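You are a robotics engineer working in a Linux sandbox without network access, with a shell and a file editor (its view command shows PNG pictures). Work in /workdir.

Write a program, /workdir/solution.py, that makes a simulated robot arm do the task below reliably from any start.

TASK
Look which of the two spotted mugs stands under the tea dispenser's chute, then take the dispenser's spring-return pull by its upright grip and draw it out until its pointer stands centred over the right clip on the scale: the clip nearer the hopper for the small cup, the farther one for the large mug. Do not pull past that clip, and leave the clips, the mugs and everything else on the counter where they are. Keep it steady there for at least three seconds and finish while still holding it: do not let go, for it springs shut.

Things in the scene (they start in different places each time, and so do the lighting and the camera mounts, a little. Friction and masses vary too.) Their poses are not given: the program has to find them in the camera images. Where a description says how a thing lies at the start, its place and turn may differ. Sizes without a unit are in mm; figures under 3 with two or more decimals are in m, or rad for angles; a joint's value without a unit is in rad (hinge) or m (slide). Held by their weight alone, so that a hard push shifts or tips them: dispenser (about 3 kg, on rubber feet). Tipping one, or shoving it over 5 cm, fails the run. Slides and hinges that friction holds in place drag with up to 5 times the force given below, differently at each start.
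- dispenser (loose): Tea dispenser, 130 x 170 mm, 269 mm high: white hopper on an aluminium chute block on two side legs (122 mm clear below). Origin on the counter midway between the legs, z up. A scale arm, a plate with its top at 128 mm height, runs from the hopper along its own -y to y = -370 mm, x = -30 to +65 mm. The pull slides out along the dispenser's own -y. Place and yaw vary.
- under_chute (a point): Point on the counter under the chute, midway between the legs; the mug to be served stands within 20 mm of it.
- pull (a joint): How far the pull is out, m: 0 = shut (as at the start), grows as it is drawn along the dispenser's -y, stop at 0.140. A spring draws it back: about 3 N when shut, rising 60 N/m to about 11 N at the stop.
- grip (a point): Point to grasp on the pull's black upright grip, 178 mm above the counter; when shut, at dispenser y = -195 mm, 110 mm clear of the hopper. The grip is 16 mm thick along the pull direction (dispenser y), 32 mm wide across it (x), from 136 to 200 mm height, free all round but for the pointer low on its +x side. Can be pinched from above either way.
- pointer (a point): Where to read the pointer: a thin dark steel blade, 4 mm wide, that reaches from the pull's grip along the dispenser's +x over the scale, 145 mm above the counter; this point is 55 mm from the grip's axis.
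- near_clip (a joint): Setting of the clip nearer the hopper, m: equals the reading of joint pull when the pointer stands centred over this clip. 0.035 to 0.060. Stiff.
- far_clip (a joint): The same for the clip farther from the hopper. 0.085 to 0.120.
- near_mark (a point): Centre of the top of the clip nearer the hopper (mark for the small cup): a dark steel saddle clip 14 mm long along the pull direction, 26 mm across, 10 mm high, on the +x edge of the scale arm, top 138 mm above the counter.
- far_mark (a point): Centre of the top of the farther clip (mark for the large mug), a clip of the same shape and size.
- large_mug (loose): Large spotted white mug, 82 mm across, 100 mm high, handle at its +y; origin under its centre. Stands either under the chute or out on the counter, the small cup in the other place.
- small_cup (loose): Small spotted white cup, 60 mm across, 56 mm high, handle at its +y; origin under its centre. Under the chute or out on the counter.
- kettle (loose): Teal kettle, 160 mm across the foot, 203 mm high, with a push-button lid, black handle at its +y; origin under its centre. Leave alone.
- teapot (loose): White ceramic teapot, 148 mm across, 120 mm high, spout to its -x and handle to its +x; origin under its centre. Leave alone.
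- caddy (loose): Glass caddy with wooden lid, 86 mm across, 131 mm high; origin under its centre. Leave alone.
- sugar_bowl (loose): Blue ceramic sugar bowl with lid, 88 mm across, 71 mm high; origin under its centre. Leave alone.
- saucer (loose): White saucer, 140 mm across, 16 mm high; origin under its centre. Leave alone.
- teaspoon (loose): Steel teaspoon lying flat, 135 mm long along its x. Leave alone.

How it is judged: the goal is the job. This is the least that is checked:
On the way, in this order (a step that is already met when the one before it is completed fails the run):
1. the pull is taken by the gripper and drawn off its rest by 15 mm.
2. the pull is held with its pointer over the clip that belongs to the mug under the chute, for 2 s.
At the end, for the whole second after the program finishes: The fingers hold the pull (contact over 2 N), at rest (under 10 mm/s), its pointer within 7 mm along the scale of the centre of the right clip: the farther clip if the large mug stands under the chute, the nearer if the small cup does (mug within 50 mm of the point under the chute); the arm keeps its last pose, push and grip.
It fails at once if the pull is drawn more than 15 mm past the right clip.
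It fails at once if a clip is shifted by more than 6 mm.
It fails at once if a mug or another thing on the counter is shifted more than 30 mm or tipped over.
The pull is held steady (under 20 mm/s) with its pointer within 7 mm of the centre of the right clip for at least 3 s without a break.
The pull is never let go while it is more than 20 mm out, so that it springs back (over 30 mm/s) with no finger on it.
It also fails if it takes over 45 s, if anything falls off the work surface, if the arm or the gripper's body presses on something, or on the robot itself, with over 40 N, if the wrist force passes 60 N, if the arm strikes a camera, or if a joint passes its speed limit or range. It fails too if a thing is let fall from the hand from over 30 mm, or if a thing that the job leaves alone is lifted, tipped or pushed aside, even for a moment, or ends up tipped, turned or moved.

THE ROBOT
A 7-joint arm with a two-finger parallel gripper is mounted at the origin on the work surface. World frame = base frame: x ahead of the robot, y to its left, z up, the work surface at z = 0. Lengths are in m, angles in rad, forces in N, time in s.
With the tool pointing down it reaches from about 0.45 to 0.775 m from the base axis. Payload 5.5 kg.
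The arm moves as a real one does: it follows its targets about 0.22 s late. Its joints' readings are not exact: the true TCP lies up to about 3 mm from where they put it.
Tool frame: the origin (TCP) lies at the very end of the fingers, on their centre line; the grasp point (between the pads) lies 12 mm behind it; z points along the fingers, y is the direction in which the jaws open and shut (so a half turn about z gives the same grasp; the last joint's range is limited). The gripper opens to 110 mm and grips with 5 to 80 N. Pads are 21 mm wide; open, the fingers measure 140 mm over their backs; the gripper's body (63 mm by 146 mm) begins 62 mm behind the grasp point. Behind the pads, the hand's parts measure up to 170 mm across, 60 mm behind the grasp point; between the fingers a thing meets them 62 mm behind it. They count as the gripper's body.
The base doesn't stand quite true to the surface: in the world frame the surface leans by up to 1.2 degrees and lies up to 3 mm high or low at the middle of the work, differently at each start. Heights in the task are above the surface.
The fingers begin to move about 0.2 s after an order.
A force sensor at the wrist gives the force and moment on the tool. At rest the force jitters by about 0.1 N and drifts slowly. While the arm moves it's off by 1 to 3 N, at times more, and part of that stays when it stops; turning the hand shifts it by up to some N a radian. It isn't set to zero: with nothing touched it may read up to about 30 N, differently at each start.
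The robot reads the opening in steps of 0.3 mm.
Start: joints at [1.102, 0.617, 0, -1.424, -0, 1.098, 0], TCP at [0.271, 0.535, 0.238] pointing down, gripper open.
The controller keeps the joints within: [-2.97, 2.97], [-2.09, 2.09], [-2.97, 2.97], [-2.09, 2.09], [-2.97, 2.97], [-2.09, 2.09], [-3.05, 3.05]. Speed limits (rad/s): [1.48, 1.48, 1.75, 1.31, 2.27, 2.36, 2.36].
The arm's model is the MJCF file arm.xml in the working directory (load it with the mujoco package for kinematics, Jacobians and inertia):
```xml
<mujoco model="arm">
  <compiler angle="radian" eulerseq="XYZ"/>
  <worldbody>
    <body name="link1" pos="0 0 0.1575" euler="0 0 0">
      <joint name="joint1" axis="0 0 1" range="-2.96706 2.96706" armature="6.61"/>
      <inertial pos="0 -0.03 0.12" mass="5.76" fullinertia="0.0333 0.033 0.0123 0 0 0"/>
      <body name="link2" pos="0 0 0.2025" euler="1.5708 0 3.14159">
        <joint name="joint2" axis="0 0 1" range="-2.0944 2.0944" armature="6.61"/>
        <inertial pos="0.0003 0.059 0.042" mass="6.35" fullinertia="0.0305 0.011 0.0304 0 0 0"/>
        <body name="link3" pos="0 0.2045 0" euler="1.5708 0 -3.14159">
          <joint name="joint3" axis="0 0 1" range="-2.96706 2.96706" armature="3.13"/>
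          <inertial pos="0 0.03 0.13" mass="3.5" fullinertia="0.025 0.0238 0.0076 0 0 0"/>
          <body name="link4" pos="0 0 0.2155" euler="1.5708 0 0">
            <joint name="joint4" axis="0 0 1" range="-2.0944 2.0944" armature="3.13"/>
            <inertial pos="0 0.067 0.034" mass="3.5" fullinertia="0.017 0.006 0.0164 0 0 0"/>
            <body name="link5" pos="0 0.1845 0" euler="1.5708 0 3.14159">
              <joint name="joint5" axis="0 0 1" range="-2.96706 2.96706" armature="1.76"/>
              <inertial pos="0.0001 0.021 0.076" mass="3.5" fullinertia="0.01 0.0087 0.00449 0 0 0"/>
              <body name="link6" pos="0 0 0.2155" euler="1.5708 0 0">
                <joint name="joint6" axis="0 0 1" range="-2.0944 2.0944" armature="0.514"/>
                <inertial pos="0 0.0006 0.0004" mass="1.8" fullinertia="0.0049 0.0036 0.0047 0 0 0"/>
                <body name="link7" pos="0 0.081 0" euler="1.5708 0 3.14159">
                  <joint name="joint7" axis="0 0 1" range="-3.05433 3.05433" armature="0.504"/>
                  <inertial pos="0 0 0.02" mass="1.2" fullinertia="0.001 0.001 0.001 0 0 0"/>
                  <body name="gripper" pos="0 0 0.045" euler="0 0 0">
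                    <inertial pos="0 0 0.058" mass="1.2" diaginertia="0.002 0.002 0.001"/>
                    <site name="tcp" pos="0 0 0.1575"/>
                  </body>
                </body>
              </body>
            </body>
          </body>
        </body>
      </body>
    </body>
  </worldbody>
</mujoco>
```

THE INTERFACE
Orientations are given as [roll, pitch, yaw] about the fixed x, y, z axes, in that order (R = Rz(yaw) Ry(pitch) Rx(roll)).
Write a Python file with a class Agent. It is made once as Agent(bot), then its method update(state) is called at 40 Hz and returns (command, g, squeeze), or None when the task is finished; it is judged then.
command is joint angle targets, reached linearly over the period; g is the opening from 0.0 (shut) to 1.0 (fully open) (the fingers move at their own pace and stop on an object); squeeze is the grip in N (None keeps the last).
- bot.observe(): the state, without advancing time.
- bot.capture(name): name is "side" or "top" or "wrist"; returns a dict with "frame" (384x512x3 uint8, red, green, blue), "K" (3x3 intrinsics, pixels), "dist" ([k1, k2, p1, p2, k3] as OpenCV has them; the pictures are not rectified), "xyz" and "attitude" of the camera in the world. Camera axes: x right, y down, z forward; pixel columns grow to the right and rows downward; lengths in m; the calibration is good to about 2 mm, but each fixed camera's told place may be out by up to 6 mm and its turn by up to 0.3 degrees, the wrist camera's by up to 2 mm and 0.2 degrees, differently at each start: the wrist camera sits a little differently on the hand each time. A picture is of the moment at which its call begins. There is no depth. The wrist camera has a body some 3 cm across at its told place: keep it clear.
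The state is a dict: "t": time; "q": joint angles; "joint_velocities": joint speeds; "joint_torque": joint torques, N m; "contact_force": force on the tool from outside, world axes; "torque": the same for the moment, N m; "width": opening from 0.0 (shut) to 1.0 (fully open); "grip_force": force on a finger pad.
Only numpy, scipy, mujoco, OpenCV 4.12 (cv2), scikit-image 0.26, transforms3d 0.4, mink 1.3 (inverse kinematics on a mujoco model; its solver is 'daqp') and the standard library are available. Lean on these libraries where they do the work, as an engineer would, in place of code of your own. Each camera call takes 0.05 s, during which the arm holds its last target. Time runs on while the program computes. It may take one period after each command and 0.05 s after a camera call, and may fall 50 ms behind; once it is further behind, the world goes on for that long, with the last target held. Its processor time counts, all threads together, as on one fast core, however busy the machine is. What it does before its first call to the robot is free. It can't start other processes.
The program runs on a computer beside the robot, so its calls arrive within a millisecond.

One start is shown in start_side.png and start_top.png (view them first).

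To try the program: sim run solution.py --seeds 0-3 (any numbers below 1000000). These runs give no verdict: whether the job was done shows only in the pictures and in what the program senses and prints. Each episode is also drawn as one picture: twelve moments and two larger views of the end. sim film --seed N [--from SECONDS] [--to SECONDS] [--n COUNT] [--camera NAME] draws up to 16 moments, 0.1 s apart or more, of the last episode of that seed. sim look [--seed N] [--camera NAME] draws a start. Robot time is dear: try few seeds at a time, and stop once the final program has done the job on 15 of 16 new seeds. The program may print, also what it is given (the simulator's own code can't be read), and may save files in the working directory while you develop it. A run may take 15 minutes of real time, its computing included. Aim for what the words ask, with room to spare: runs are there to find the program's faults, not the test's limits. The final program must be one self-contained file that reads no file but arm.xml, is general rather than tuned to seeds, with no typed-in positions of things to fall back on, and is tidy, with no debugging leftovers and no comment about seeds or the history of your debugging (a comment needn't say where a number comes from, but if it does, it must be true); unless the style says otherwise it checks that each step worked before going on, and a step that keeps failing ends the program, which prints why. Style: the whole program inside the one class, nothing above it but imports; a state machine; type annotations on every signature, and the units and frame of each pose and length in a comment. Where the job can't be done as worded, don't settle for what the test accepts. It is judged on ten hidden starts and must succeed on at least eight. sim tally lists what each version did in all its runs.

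View /workdir/start_side.png

View /workdir/start_top.png

```bash
cd /workdir; ls -la; sim --help; sim run --help; sim look --help; sim film --help; nproc; python -c "import matplotlib; print('mpl')"
```

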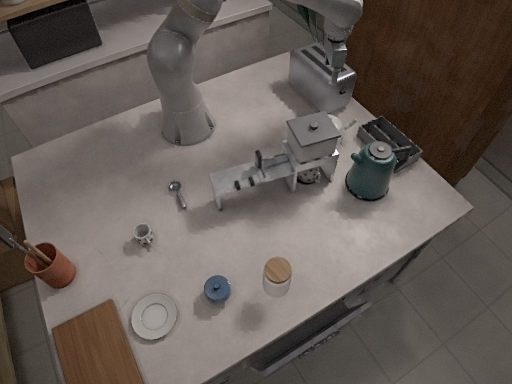

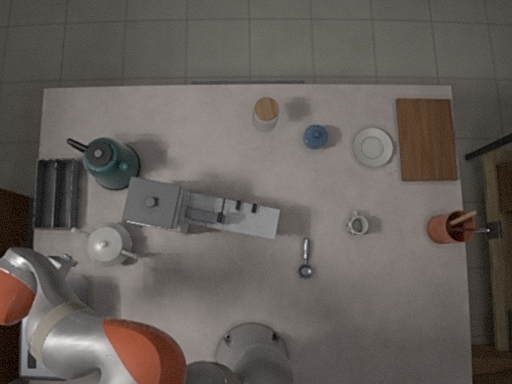

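```text
total 536
drwxr-xr-x  3 agent agent   4096 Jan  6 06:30 .
drwxr-xr-x 23 root  root    4096 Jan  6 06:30 ..
-rw-r--r--  1 agent agent   2241 Jan  1  1970 arm.xml
drwxr-xr-x  2 agent agent   4096 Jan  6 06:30 pics
-rw-r--r--  1 agent agent 262560 Jan  1  1970 start_side.png
-rw-r--r--  1 agent agent 265521 Jan  1  1970 start_top.png
usage: sim [-h] {run,look,film,tally} ...

positional arguments:
  {run,look,film,tally}

options:
  -h, --help            show this help message and exit
usage: sim run [-h] [--seeds SEEDS] [--film] program

positional arguments:
  program

options:
  -h, --help     show this help message and exit
  --seeds SEEDS
  --film
usage: sim look [-h] [--seed SEED] [--camera CAMERA]

options:
  -h, --help       show this help message and exit
  --seed SEED
  --camera CAMERA
usage: sim film [-h] [--seed SEED] [--from START] [--to STOP] [--n N]
                [--camera CAMERA]

options:
  -h, --help       show this help message and exit
  --seed SEED
  --from START
  --to STOP
  --n N
  --camera CAMERA
4
Traceback (most recent call last):
  File "<string>", line 1, in <module>
    import matplotlib; print('mpl')
    ^^^^^^^^^^^^^^^^^
ModuleNotFoundError: No module named 'matplotlib'
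```

```bash
cd /workdir; for s in 1 2 3 4 5 6; do sim look --seed $s; done; sim look --seed 1 --camera wrist; ls pics; sim tally
```

```text
picture: /workdir/pics/look_1.png
picture: /workdir/pics/look_2.png
picture: /workdir/pics/look_3.png
picture: /workdir/pics/look_4.png
picture: /workdir/pics/look_5.png
picture: /workdir/pics/look_6.png
picture: /workdir/pics/look_7.png
look_1.png
look_2.png
look_3.png
look_4.png
look_5.png
look_6.png
look_7.png
no runs yet
```

```bash
cd /workdir; python -c "
import cv2,numpy as np
im=[cv2.imread(f'pics/look_{i}.png') for i in range(1,8)]
print([i.shape for i in im])
"
```

View /workdir/pics/look_1.png

View /workdir/pics/look_7.png

```text
[(384, 512, 3), (384, 512, 3), (384, 512, 3), (384, 512, 3), (384, 512, 3), (384, 512, 3), (384, 512, 3)]
```

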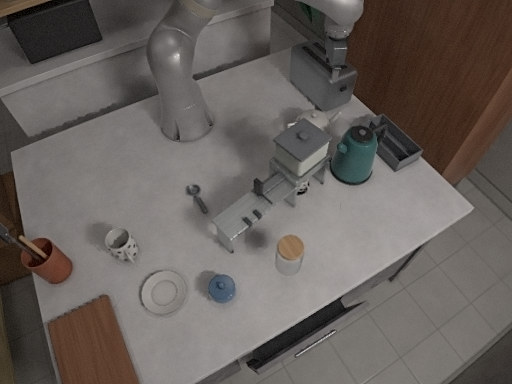

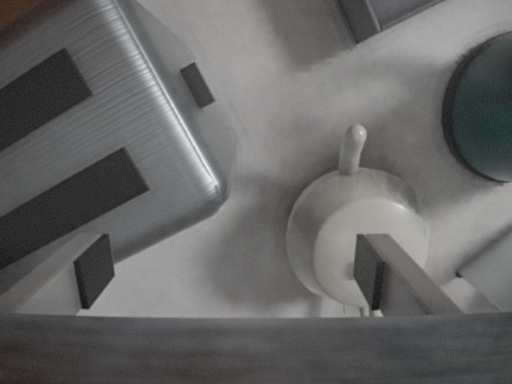

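```bash
cd /workdir; mkdir -p dev data; cat > dev/probe.py <<'E'
import numpy as np, pickle, os, time
class Agent:
    def __init__(s,bot): s.bot=bot
    def update(s,st):
        d={n:s.bot.capture(n) for n in ('side','top','wrist')}; d['state']=st
        k=len([f for f in os.listdir('data') if f.startswith('start')])
        pickle.dump(d,open(f'data/start{k:02d}.pkl','wb'))
        if k==0:
            print(st)
            for n in ('side','top','wrist'): print(n,{a:b for a,b in d[n].items() if a!='frame'})
        return None
E
time sim run dev/probe.py --seeds 0-11; ls data
```

```text
seed 0: ran (1.45 s)
  peaks (forces smoothed over 0.04 s; joint_speed as a share of its limit): {'wrist_N': 0.03, 'joint_speed': 0.0}
seed 1: ran (1.45 s)
  peaks (forces smoothed over 0.04 s; joint_speed as a share of its limit): {'wrist_N': 0.03, 'joint_speed': 0.0}
seed 2: ran (1.45 s)
  peaks (forces smoothed over 0.04 s; joint_speed as a share of its limit): {'wrist_N': 0.03, 'joint_speed': 0.0}
  printed:
    {'t': 0.0, 'q': array([ 1.10200217e+00,  6.17300882e-01,  1.15055505e-06, -1.42439935e+00,
           -1.12180596e-06,  1.09830067e+00,  4.53450174e-07]), 'joint_velocities': array([ 1.05708252e-03,  7.53998461e-04,  1.33355648e-03, -1.57537897e-03,
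            7.78859406e-04,  5.33558262e-05,  2.55016393e-04]), 'joint_torque': array([-2.23588714e-01, -6.07840699e+01, -6.02719088e-01,  2.45304728e+01,
           -6.30340684e-01,  3.96748370e-02, -2.61283879e-03]), 'contact_force': array([-0.19051249, -1.54604812, -6.53982084]), 'torque': array([-0.04089551, -0.08237664,  0.01967894]), 'grip_force': 0.0, 'width': 0.9988235294117647}
    side {'K': array([[346.92254504,   0.        , 254.07869226],
           [  0.        , 346.92254504, 192.15084252],
           [  0.        ,   0.        ,   1.        ]]), 'dist': array([-0.09209858,  0.        ,  0.        ,  0.        ,  0.        ]), 'xyz': array([ 1.1190671 , -0.29222023,  1.08550402]), 'attitude': array([-2.56723906, -0.02271639,  1.10749624])}
    top {'K': array([[430.44953677,   0.        , 243.44755733],
           [  0.        , 430.44953677, 193.7805044 ],
           [  0.        ,   0.        ,   1.        ]]), 'dist': array([-0.10230898,  0.        ,  0.        ,  0.        ,  0.        ]), 'xyz': array([0.30382491, 0.02435527, 1.44958629]), 'attitude': array([-2.95186026, -0.0105627 , -1.55646584])}
    wrist {'K': array([[335.80044825,   0.        , 255.58691018],
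           [  0.        , 335.80044825, 189.53069116],
           [  0.        ,   0.        ,   1.        ]]), 'dist': array([-0.07174697,  0.        ,  0.        ,  0.        ,  0.        ]), 'xyz': array([0.3091453 , 0.59144144, 0.37513779]), 'attitude': array([ 2.87256103e+00, -6.32002469e-04, -4.69901325e-01])}
seed 3: ran (1.45 s)
  peaks (forces smoothed over 0.04 s; joint_speed as a share of its limit): {'wrist_N': 0.03, 'joint_speed': 0.0}
seed 4: ran (1.45 s)
  peaks (forces smoothed over 0.04 s; joint_speed as a share of its limit): {'wrist_N': 0.03, 'joint_speed': 0.0}
seed 5: ran (1.45 s)
  peaks (forces smoothed over 0.04 s; joint_speed as a share of its limit): {'wrist_N': 0.03, 'joint_speed': 0.0}
seed 6: ran (1.45 s)
  peaks (forces smoothed over 0.04 s; joint_speed as a share of its limit): {'wrist_N': 0.03, 'joint_speed': 0.0}
seed 7: ran (1.45 s)
  peaks (forces smoothed over 0.04 s; joint_speed as a share of its limit): {'wrist_N': 0.04, 'joint_speed': 0.0}
seed 8: ran (1.45 s)
  peaks (forces smoothed over 0.04 s; joint_speed as a share of its limit): {'wrist_N': 0.03, 'joint_speed': 0.0}
seed 9: ran (1.45 s)
  peaks (forces smoothed over 0.04 s; joint_speed as a share of its limit): {'wrist_N': 0.02, 'joint_speed': 0.0}
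seed 10: ran (1.45 s)
  peaks (forces smoothed over 0.04 s; joint_speed as a share of its limit): {'wrist_N': 0.03, 'joint_speed': 0.0}
seed 11: ran (1.45 s)
  peaks (forces smoothed over 0.04 s; joint_speed as a share of its limit): {'wrist_N': 0.03, 'joint_speed': 0.0}
12 run
start00.pkl
start01.pkl
start02.pkl
start03.pkl
start04.pkl
start05.pkl
start06.pkl
start07.pkl
start08.pkl
start09.pkl
start10.pkl
start11.pkl

real	0m7.563s
user	0m0.015s
sys	0m0.011s
```

```bash
cd /workdir; cat > dev/m.py <<'E'
import cv2,numpy as np,pickle
D=[pickle.load(open(f'data/start{k:02d}.pkl','rb')) for k in range(12)]
for n in ('top','side'):
    ims=[d[n]['frame'][:,:,::-1] for d in D]
    cv2.imwrite(f'pics/m_{n}.png',np.vstack([np.hstack(ims[i:i+4]) for i in (0,4,8)]))
for d in D: print(d['top']['xyz'].round(3),d['top']['attitude'].round(3),d['top']['K'][0,0].round(),d['side']['xyz'].round(3),d['wrist']['xyz'].round(4),d['wrist']['attitude'].round(3),d['wrist']['K'][0,0].round())
E
python dev/m.py
```

View /workdir/pics/m_top.png

View /workdir/pics/m_side.png

```text
[0.304 0.024 1.45 ] [-2.952 -0.011 -1.556] 430.0 [ 1.119 -0.292  1.086] [0.3091 0.5914 0.3751] [ 2.873e+00 -1.000e-03 -4.700e-01] 336.0
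[0.293 0.019 1.445] [-2.962  0.01  -1.548] 430.0 [ 1.086 -0.278  1.06 ] [0.3091 0.5914 0.3751] [ 2.873e+00 -1.000e-03 -4.700e-01] 336.0
[0.321 0.029 1.449] [-2.968  0.004 -1.591] 430.0 [ 1.144 -0.28   1.057] [0.3091 0.5914 0.3751] [ 2.873e+00 -1.000e-03 -4.700e-01] 336.0
[3.150e-01 1.000e-03 1.427e+00] [-2.959  0.01  -1.578] 430.0 [ 1.127 -0.307  1.051] [0.3091 0.5914 0.3751] [ 2.873e+00 -1.000e-03 -4.700e-01] 336.0
[0.308 0.015 1.436] [-2.963  0.003 -1.587] 430.0 [ 1.11  -0.303  1.066] [0.3091 0.5914 0.3751] [ 2.873e+00 -1.000e-03 -4.700e-01] 336.0
[0.316 0.02  1.455] [-2.962  0.008 -1.559] 430.0 [ 1.155 -0.304  1.078] [0.3091 0.5914 0.3751] [ 2.873e+00 -1.000e-03 -4.700e-01] 336.0
[0.355 0.008 1.444] [-2.987 -0.    -1.558] 430.0 [ 1.142 -0.299  1.058] [0.3091 0.5914 0.3751] [ 2.873e+00 -1.000e-03 -4.700e-01] 336.0
[ 0.281 -0.005  1.428] [-2.937  0.025 -1.541] 430.0 [ 1.099 -0.317  1.074] [0.3091 0.5914 0.3751] [ 2.873e+00 -1.000e-03 -4.700e-01] 336.0
[0.339 0.038 1.443] [-2.981 -0.027 -1.548] 430.0 [ 1.149 -0.292  1.087] [0.3091 0.5914 0.3751] [ 2.873e+00 -1.000e-03 -4.700e-01] 336.0
[0.354 0.007 1.46 ] [-3.007e+00 -1.000e-03 -1.547e+00] 430.0 [ 1.159 -0.285  1.082] [0.3091 0.5914 0.3751] [ 2.873e+00 -1.000e-03 -4.700e-01] 336.0
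[0.327 0.037 1.453] [-2.965 -0.007 -1.598] 430.0 [ 1.155 -0.271  1.068] [0.3091 0.5914 0.3751] [ 2.873e+00 -1.000e-03 -4.700e-01] 336.0
[0.293 0.029 1.452] [-2.952  0.006 -1.577] 430.0 [ 1.125 -0.29   1.099] [0.3091 0.5914 0.3751] [ 2.873e+00 -1.000e-03 -4.700e-01] 336.0
```

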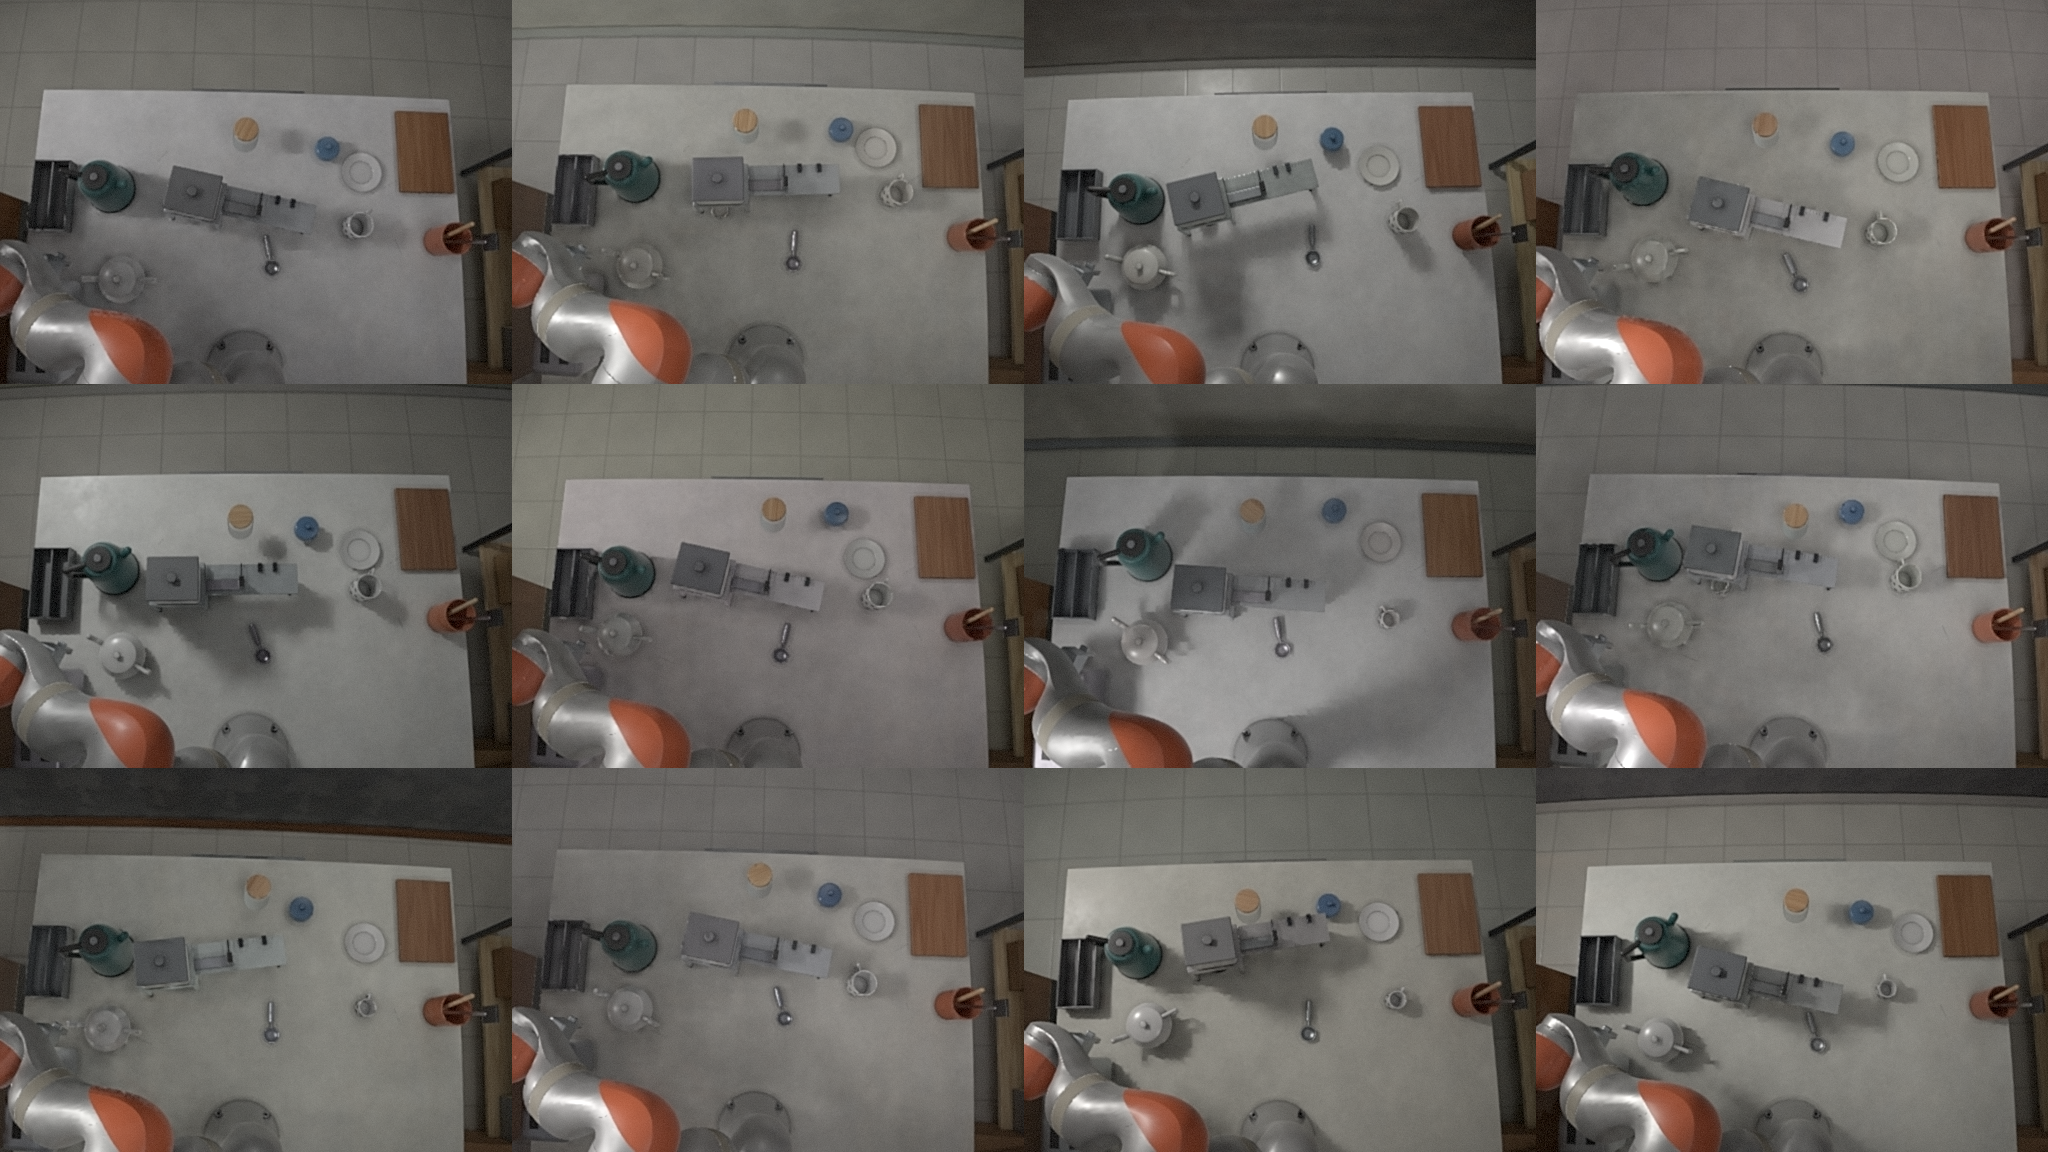

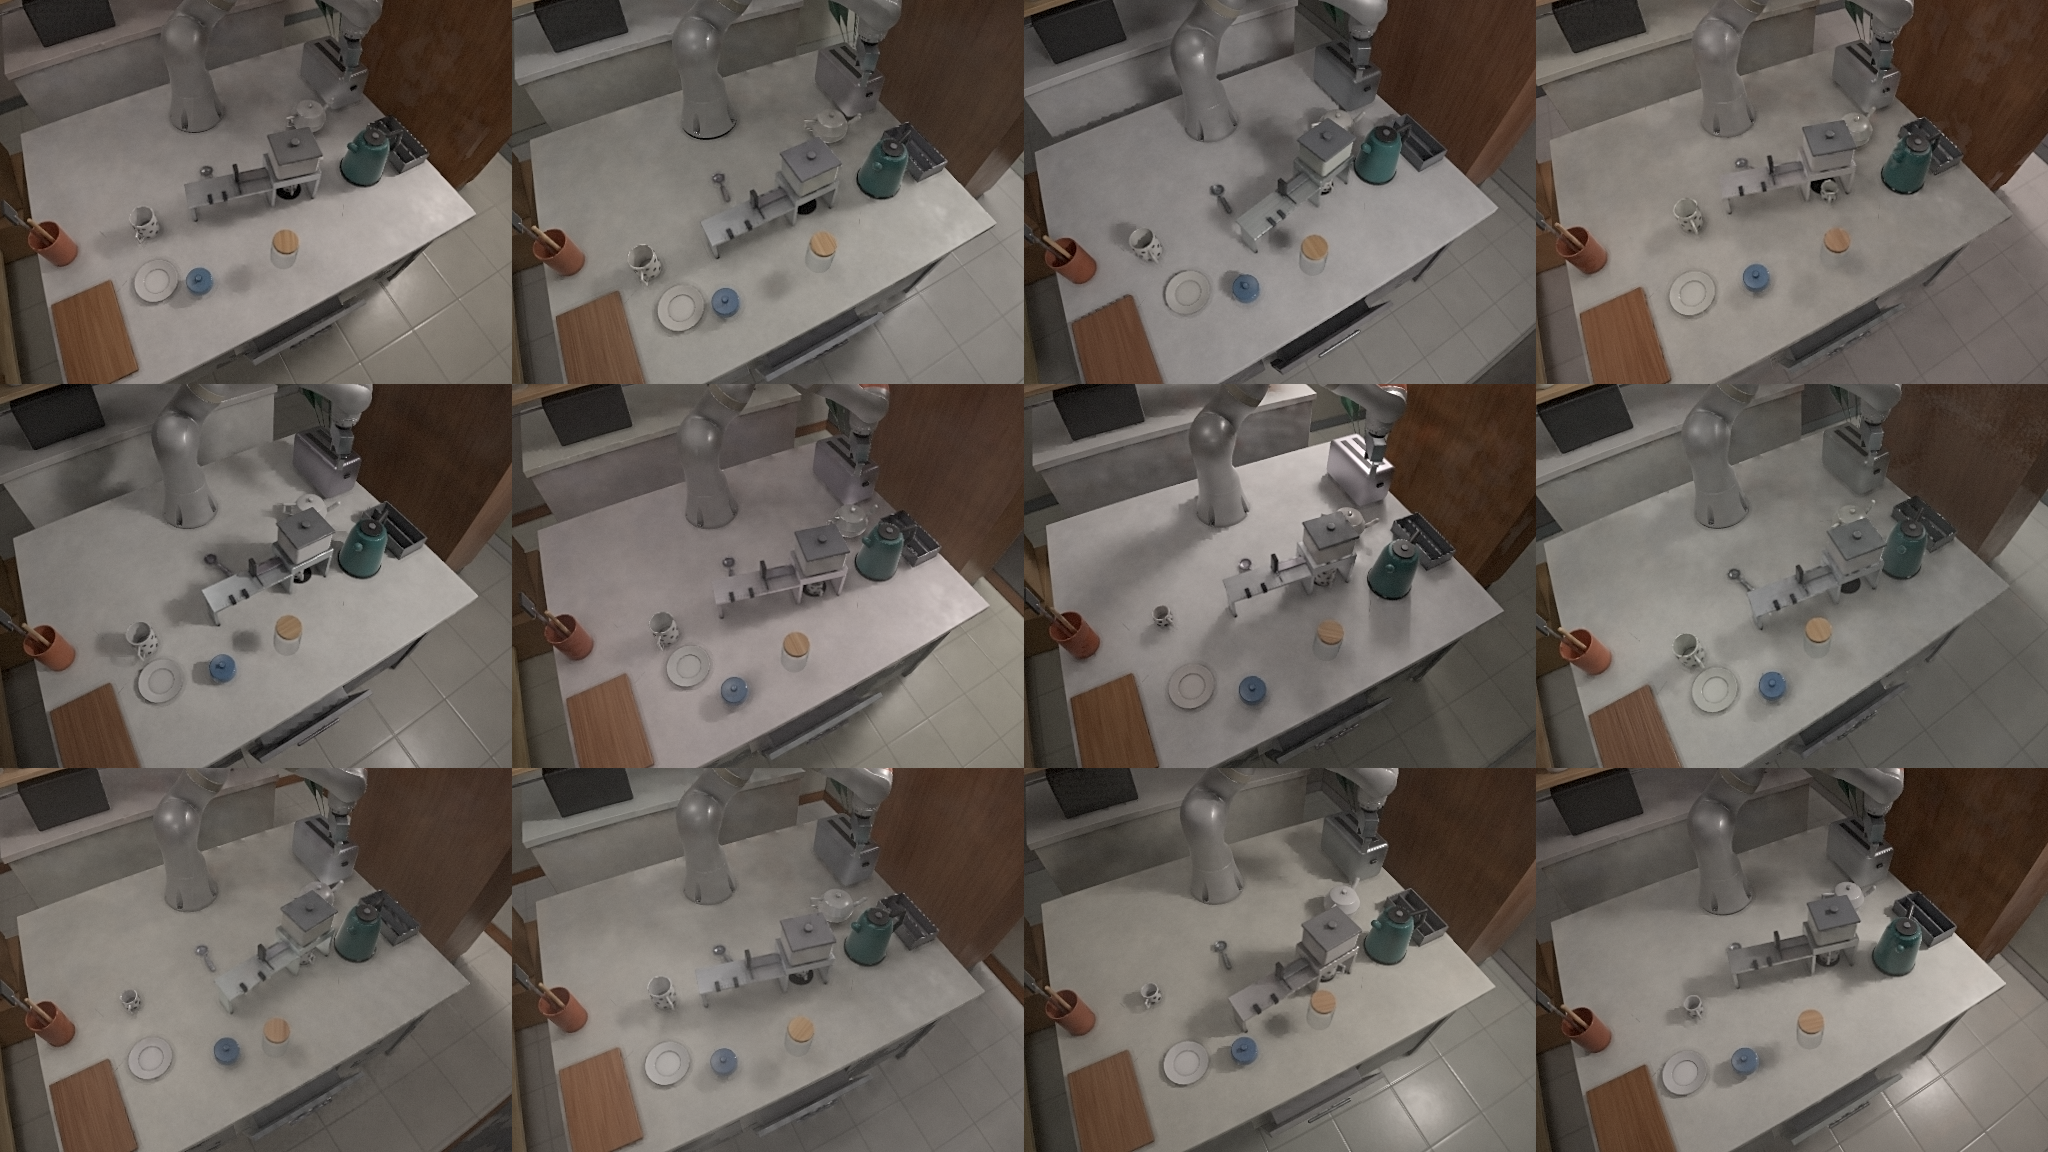

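```bash
cd /workdir; cat > dev/m2.py <<'E'
import cv2,numpy as np,pickle
D=[pickle.load(open(f'data/start{k:02d}.pkl','rb')) for k in range(12)]
for n,sl in (('top',np.s_[140:260,120:340]),('side',np.s_[115:255,175:355])):
    ims=[cv2.resize(cv2.convertScaleAbs(d[n]['frame'][sl][:,:,::-1],alpha=1.4),None,fx=3,fy=3,interpolation=cv2.INTER_CUBIC) for d in D]
    cv2.imwrite(f'pics/z_{n}.png',np.vstack([np.hstack(ims[i:i+3]) for i in (0,3,6,9)]))
E
python dev/m2.py
```

View /workdir/pics/z_top.png

View /workdir/pics/z_side.png

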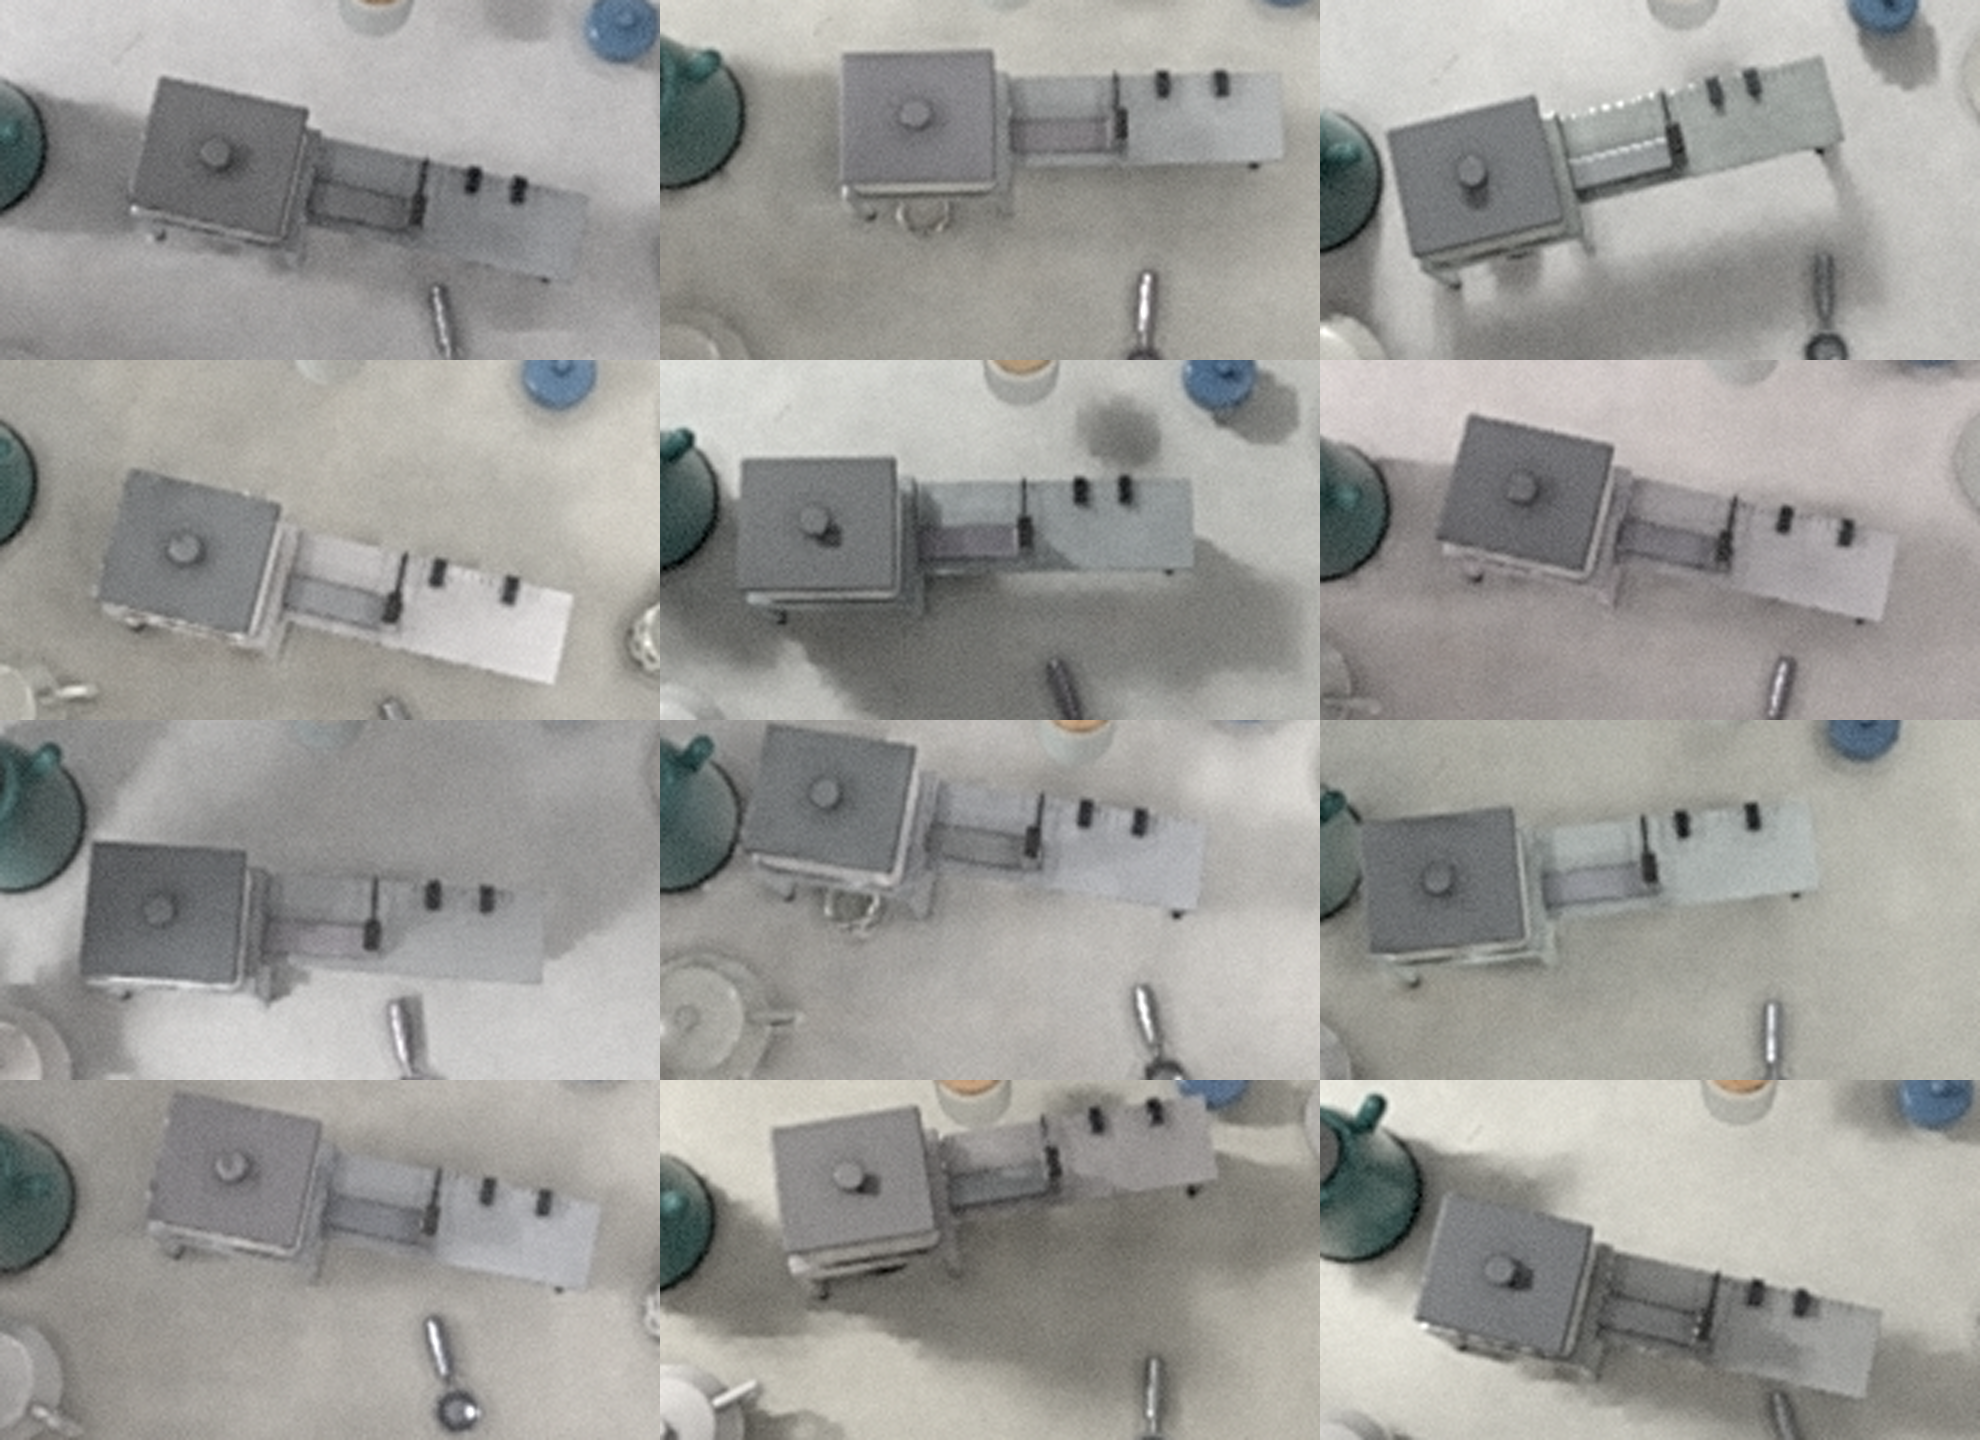

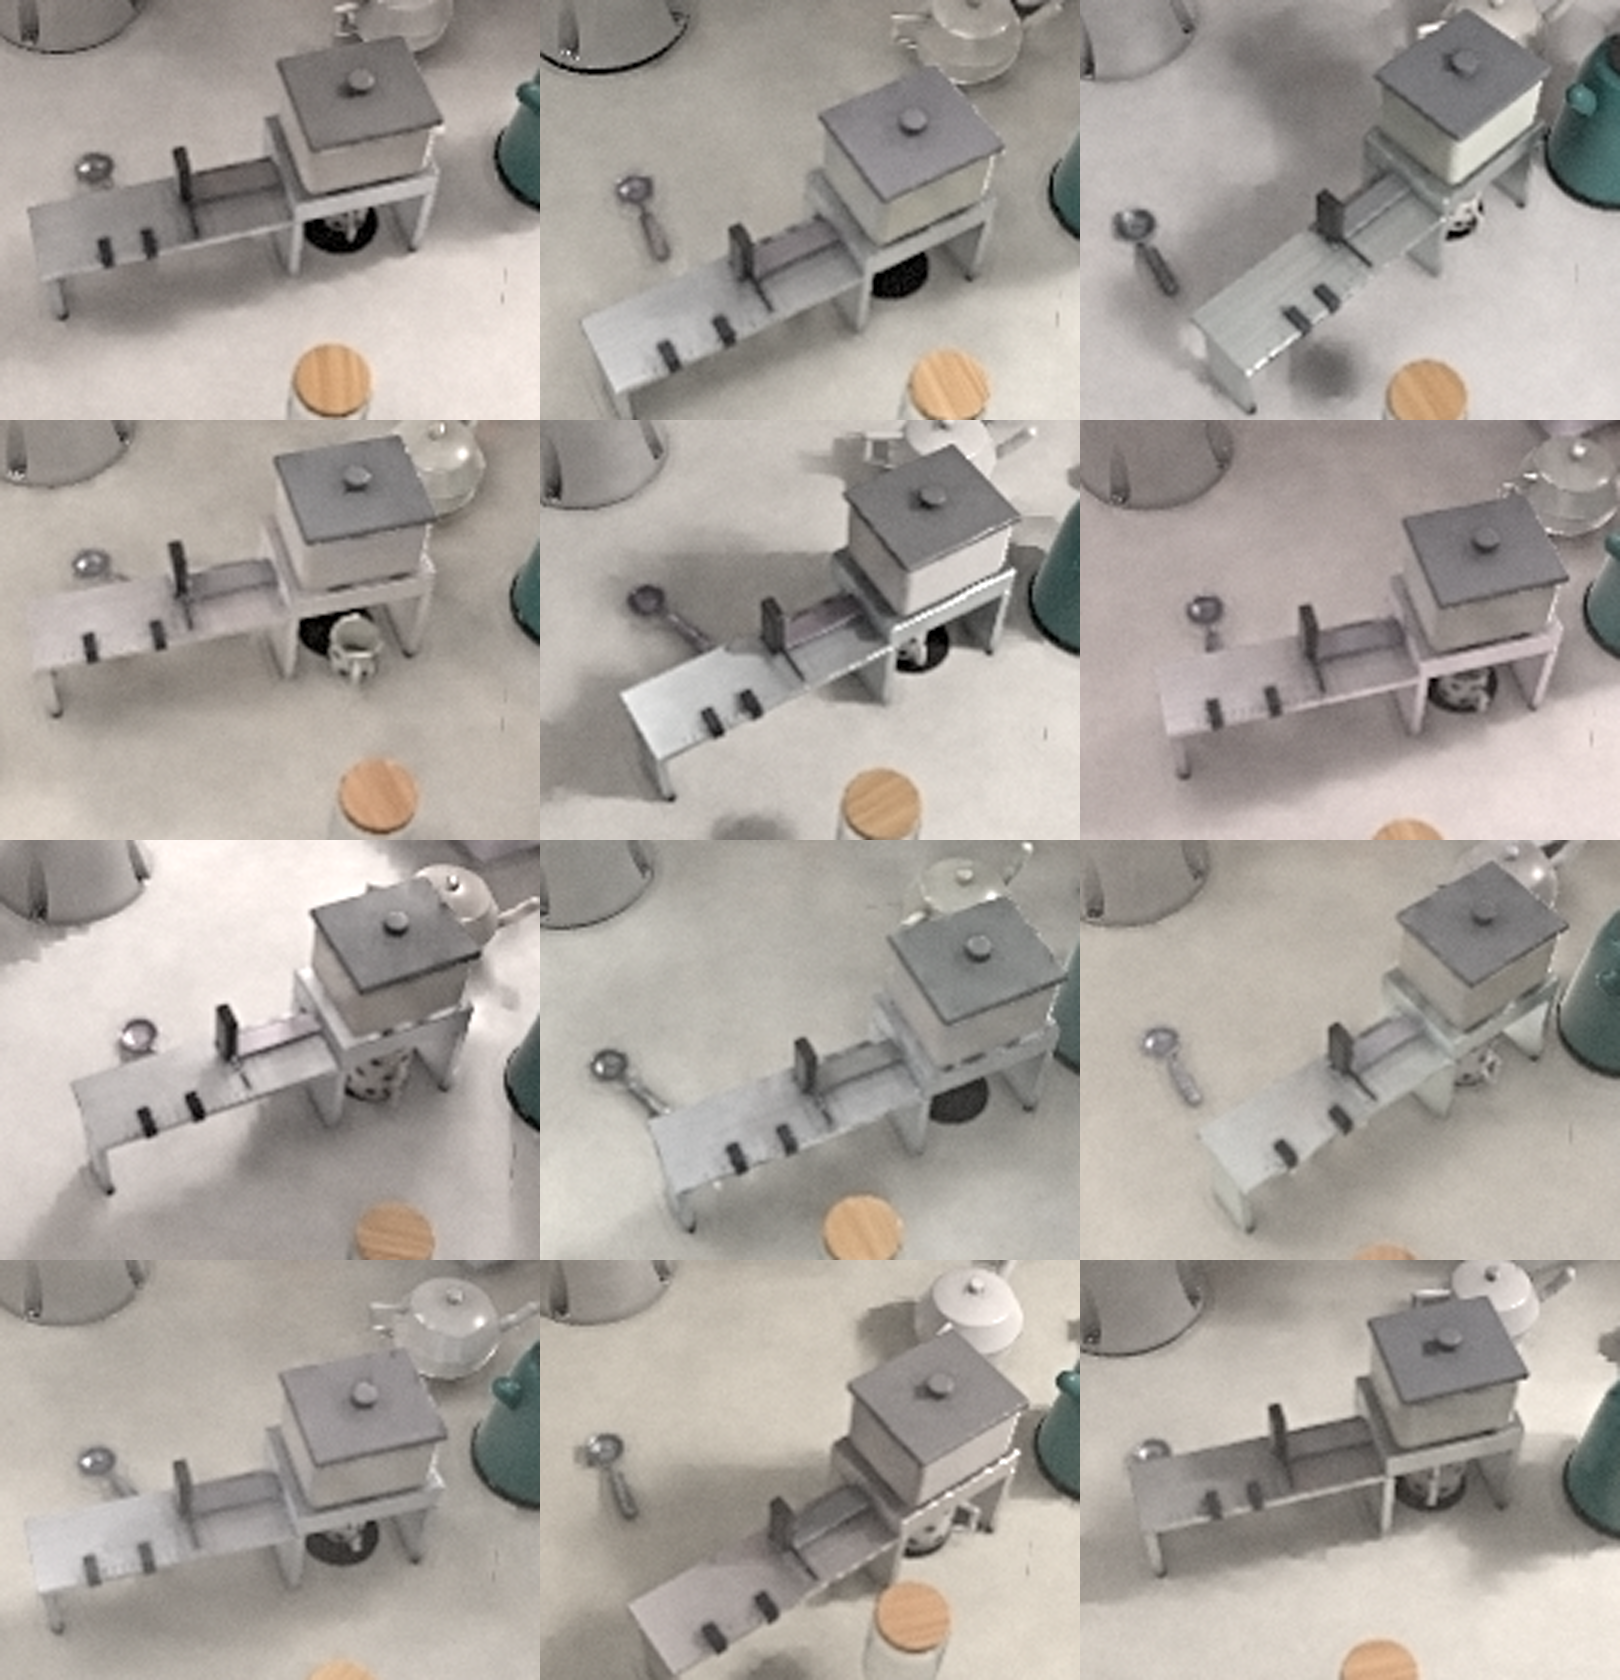

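```bash
cd /workdir; rm pics/look_*; for s in $(seq 0 11); do sim look --seed $s; done >/tmp/l; cat /tmp/l; cat > dev/id.py <<'E'
import cv2,numpy as np,pickle,os
L=[cv2.imread(l.split()[1]).astype(float) for l in open('/tmp/l')]
for k in range(12):
    d=pickle.load(open(f'data/start{k:02d}.pkl','rb'))
    e=[np.abs(l-d['side']['frame'][:,:,::-1]).mean() for l in L]
    print(k,np.argmin(e),np.sort(e)[:2]); os.rename(f'data/start{k:02d}.pkl',f'data/s{np.argmin(e)}.pkl')
E
python dev/id.py; ls pics
```

```text
picture: /workdir/pics/look_8.png
picture: /workdir/pics/look_9.png
picture: /workdir/pics/look_10.png
picture: /workdir/pics/look_11.png
picture: /workdir/pics/look_12.png
picture: /workdir/pics/look_13.png
picture: /workdir/pics/look_14.png
picture: /workdir/pics/look_15.png
picture: /workdir/pics/look_16.png
picture: /workdir/pics/look_17.png
picture: /workdir/pics/look_18.png
picture: /workdir/pics/look_19.png
0 2 [ 0.         16.52054342]
1 3 [ 0.         12.93277995]
2 1 [ 0.         15.16463216]
3 0 [ 0.         13.14818488]
4 5 [ 0.         15.16463216]
5 4 [ 0.         12.93277995]
6 6 [ 0.         22.85637241]
7 7 [ 0.        12.8417884]
8 8 [ 0.        12.8417884]
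9 10 [ 0.         13.14818488]
10 9 [ 0.         16.67549472]
11 11 [ 0.         16.52054342]
look_10.png
look_11.png
look_12.png
look_13.png
look_14.png
look_15.png
look_16.png
look_17.png
look_18.png
look_19.png
look_8.png
look_9.png
m_side.png
m_top.png
z_side.png
z_top.png
```

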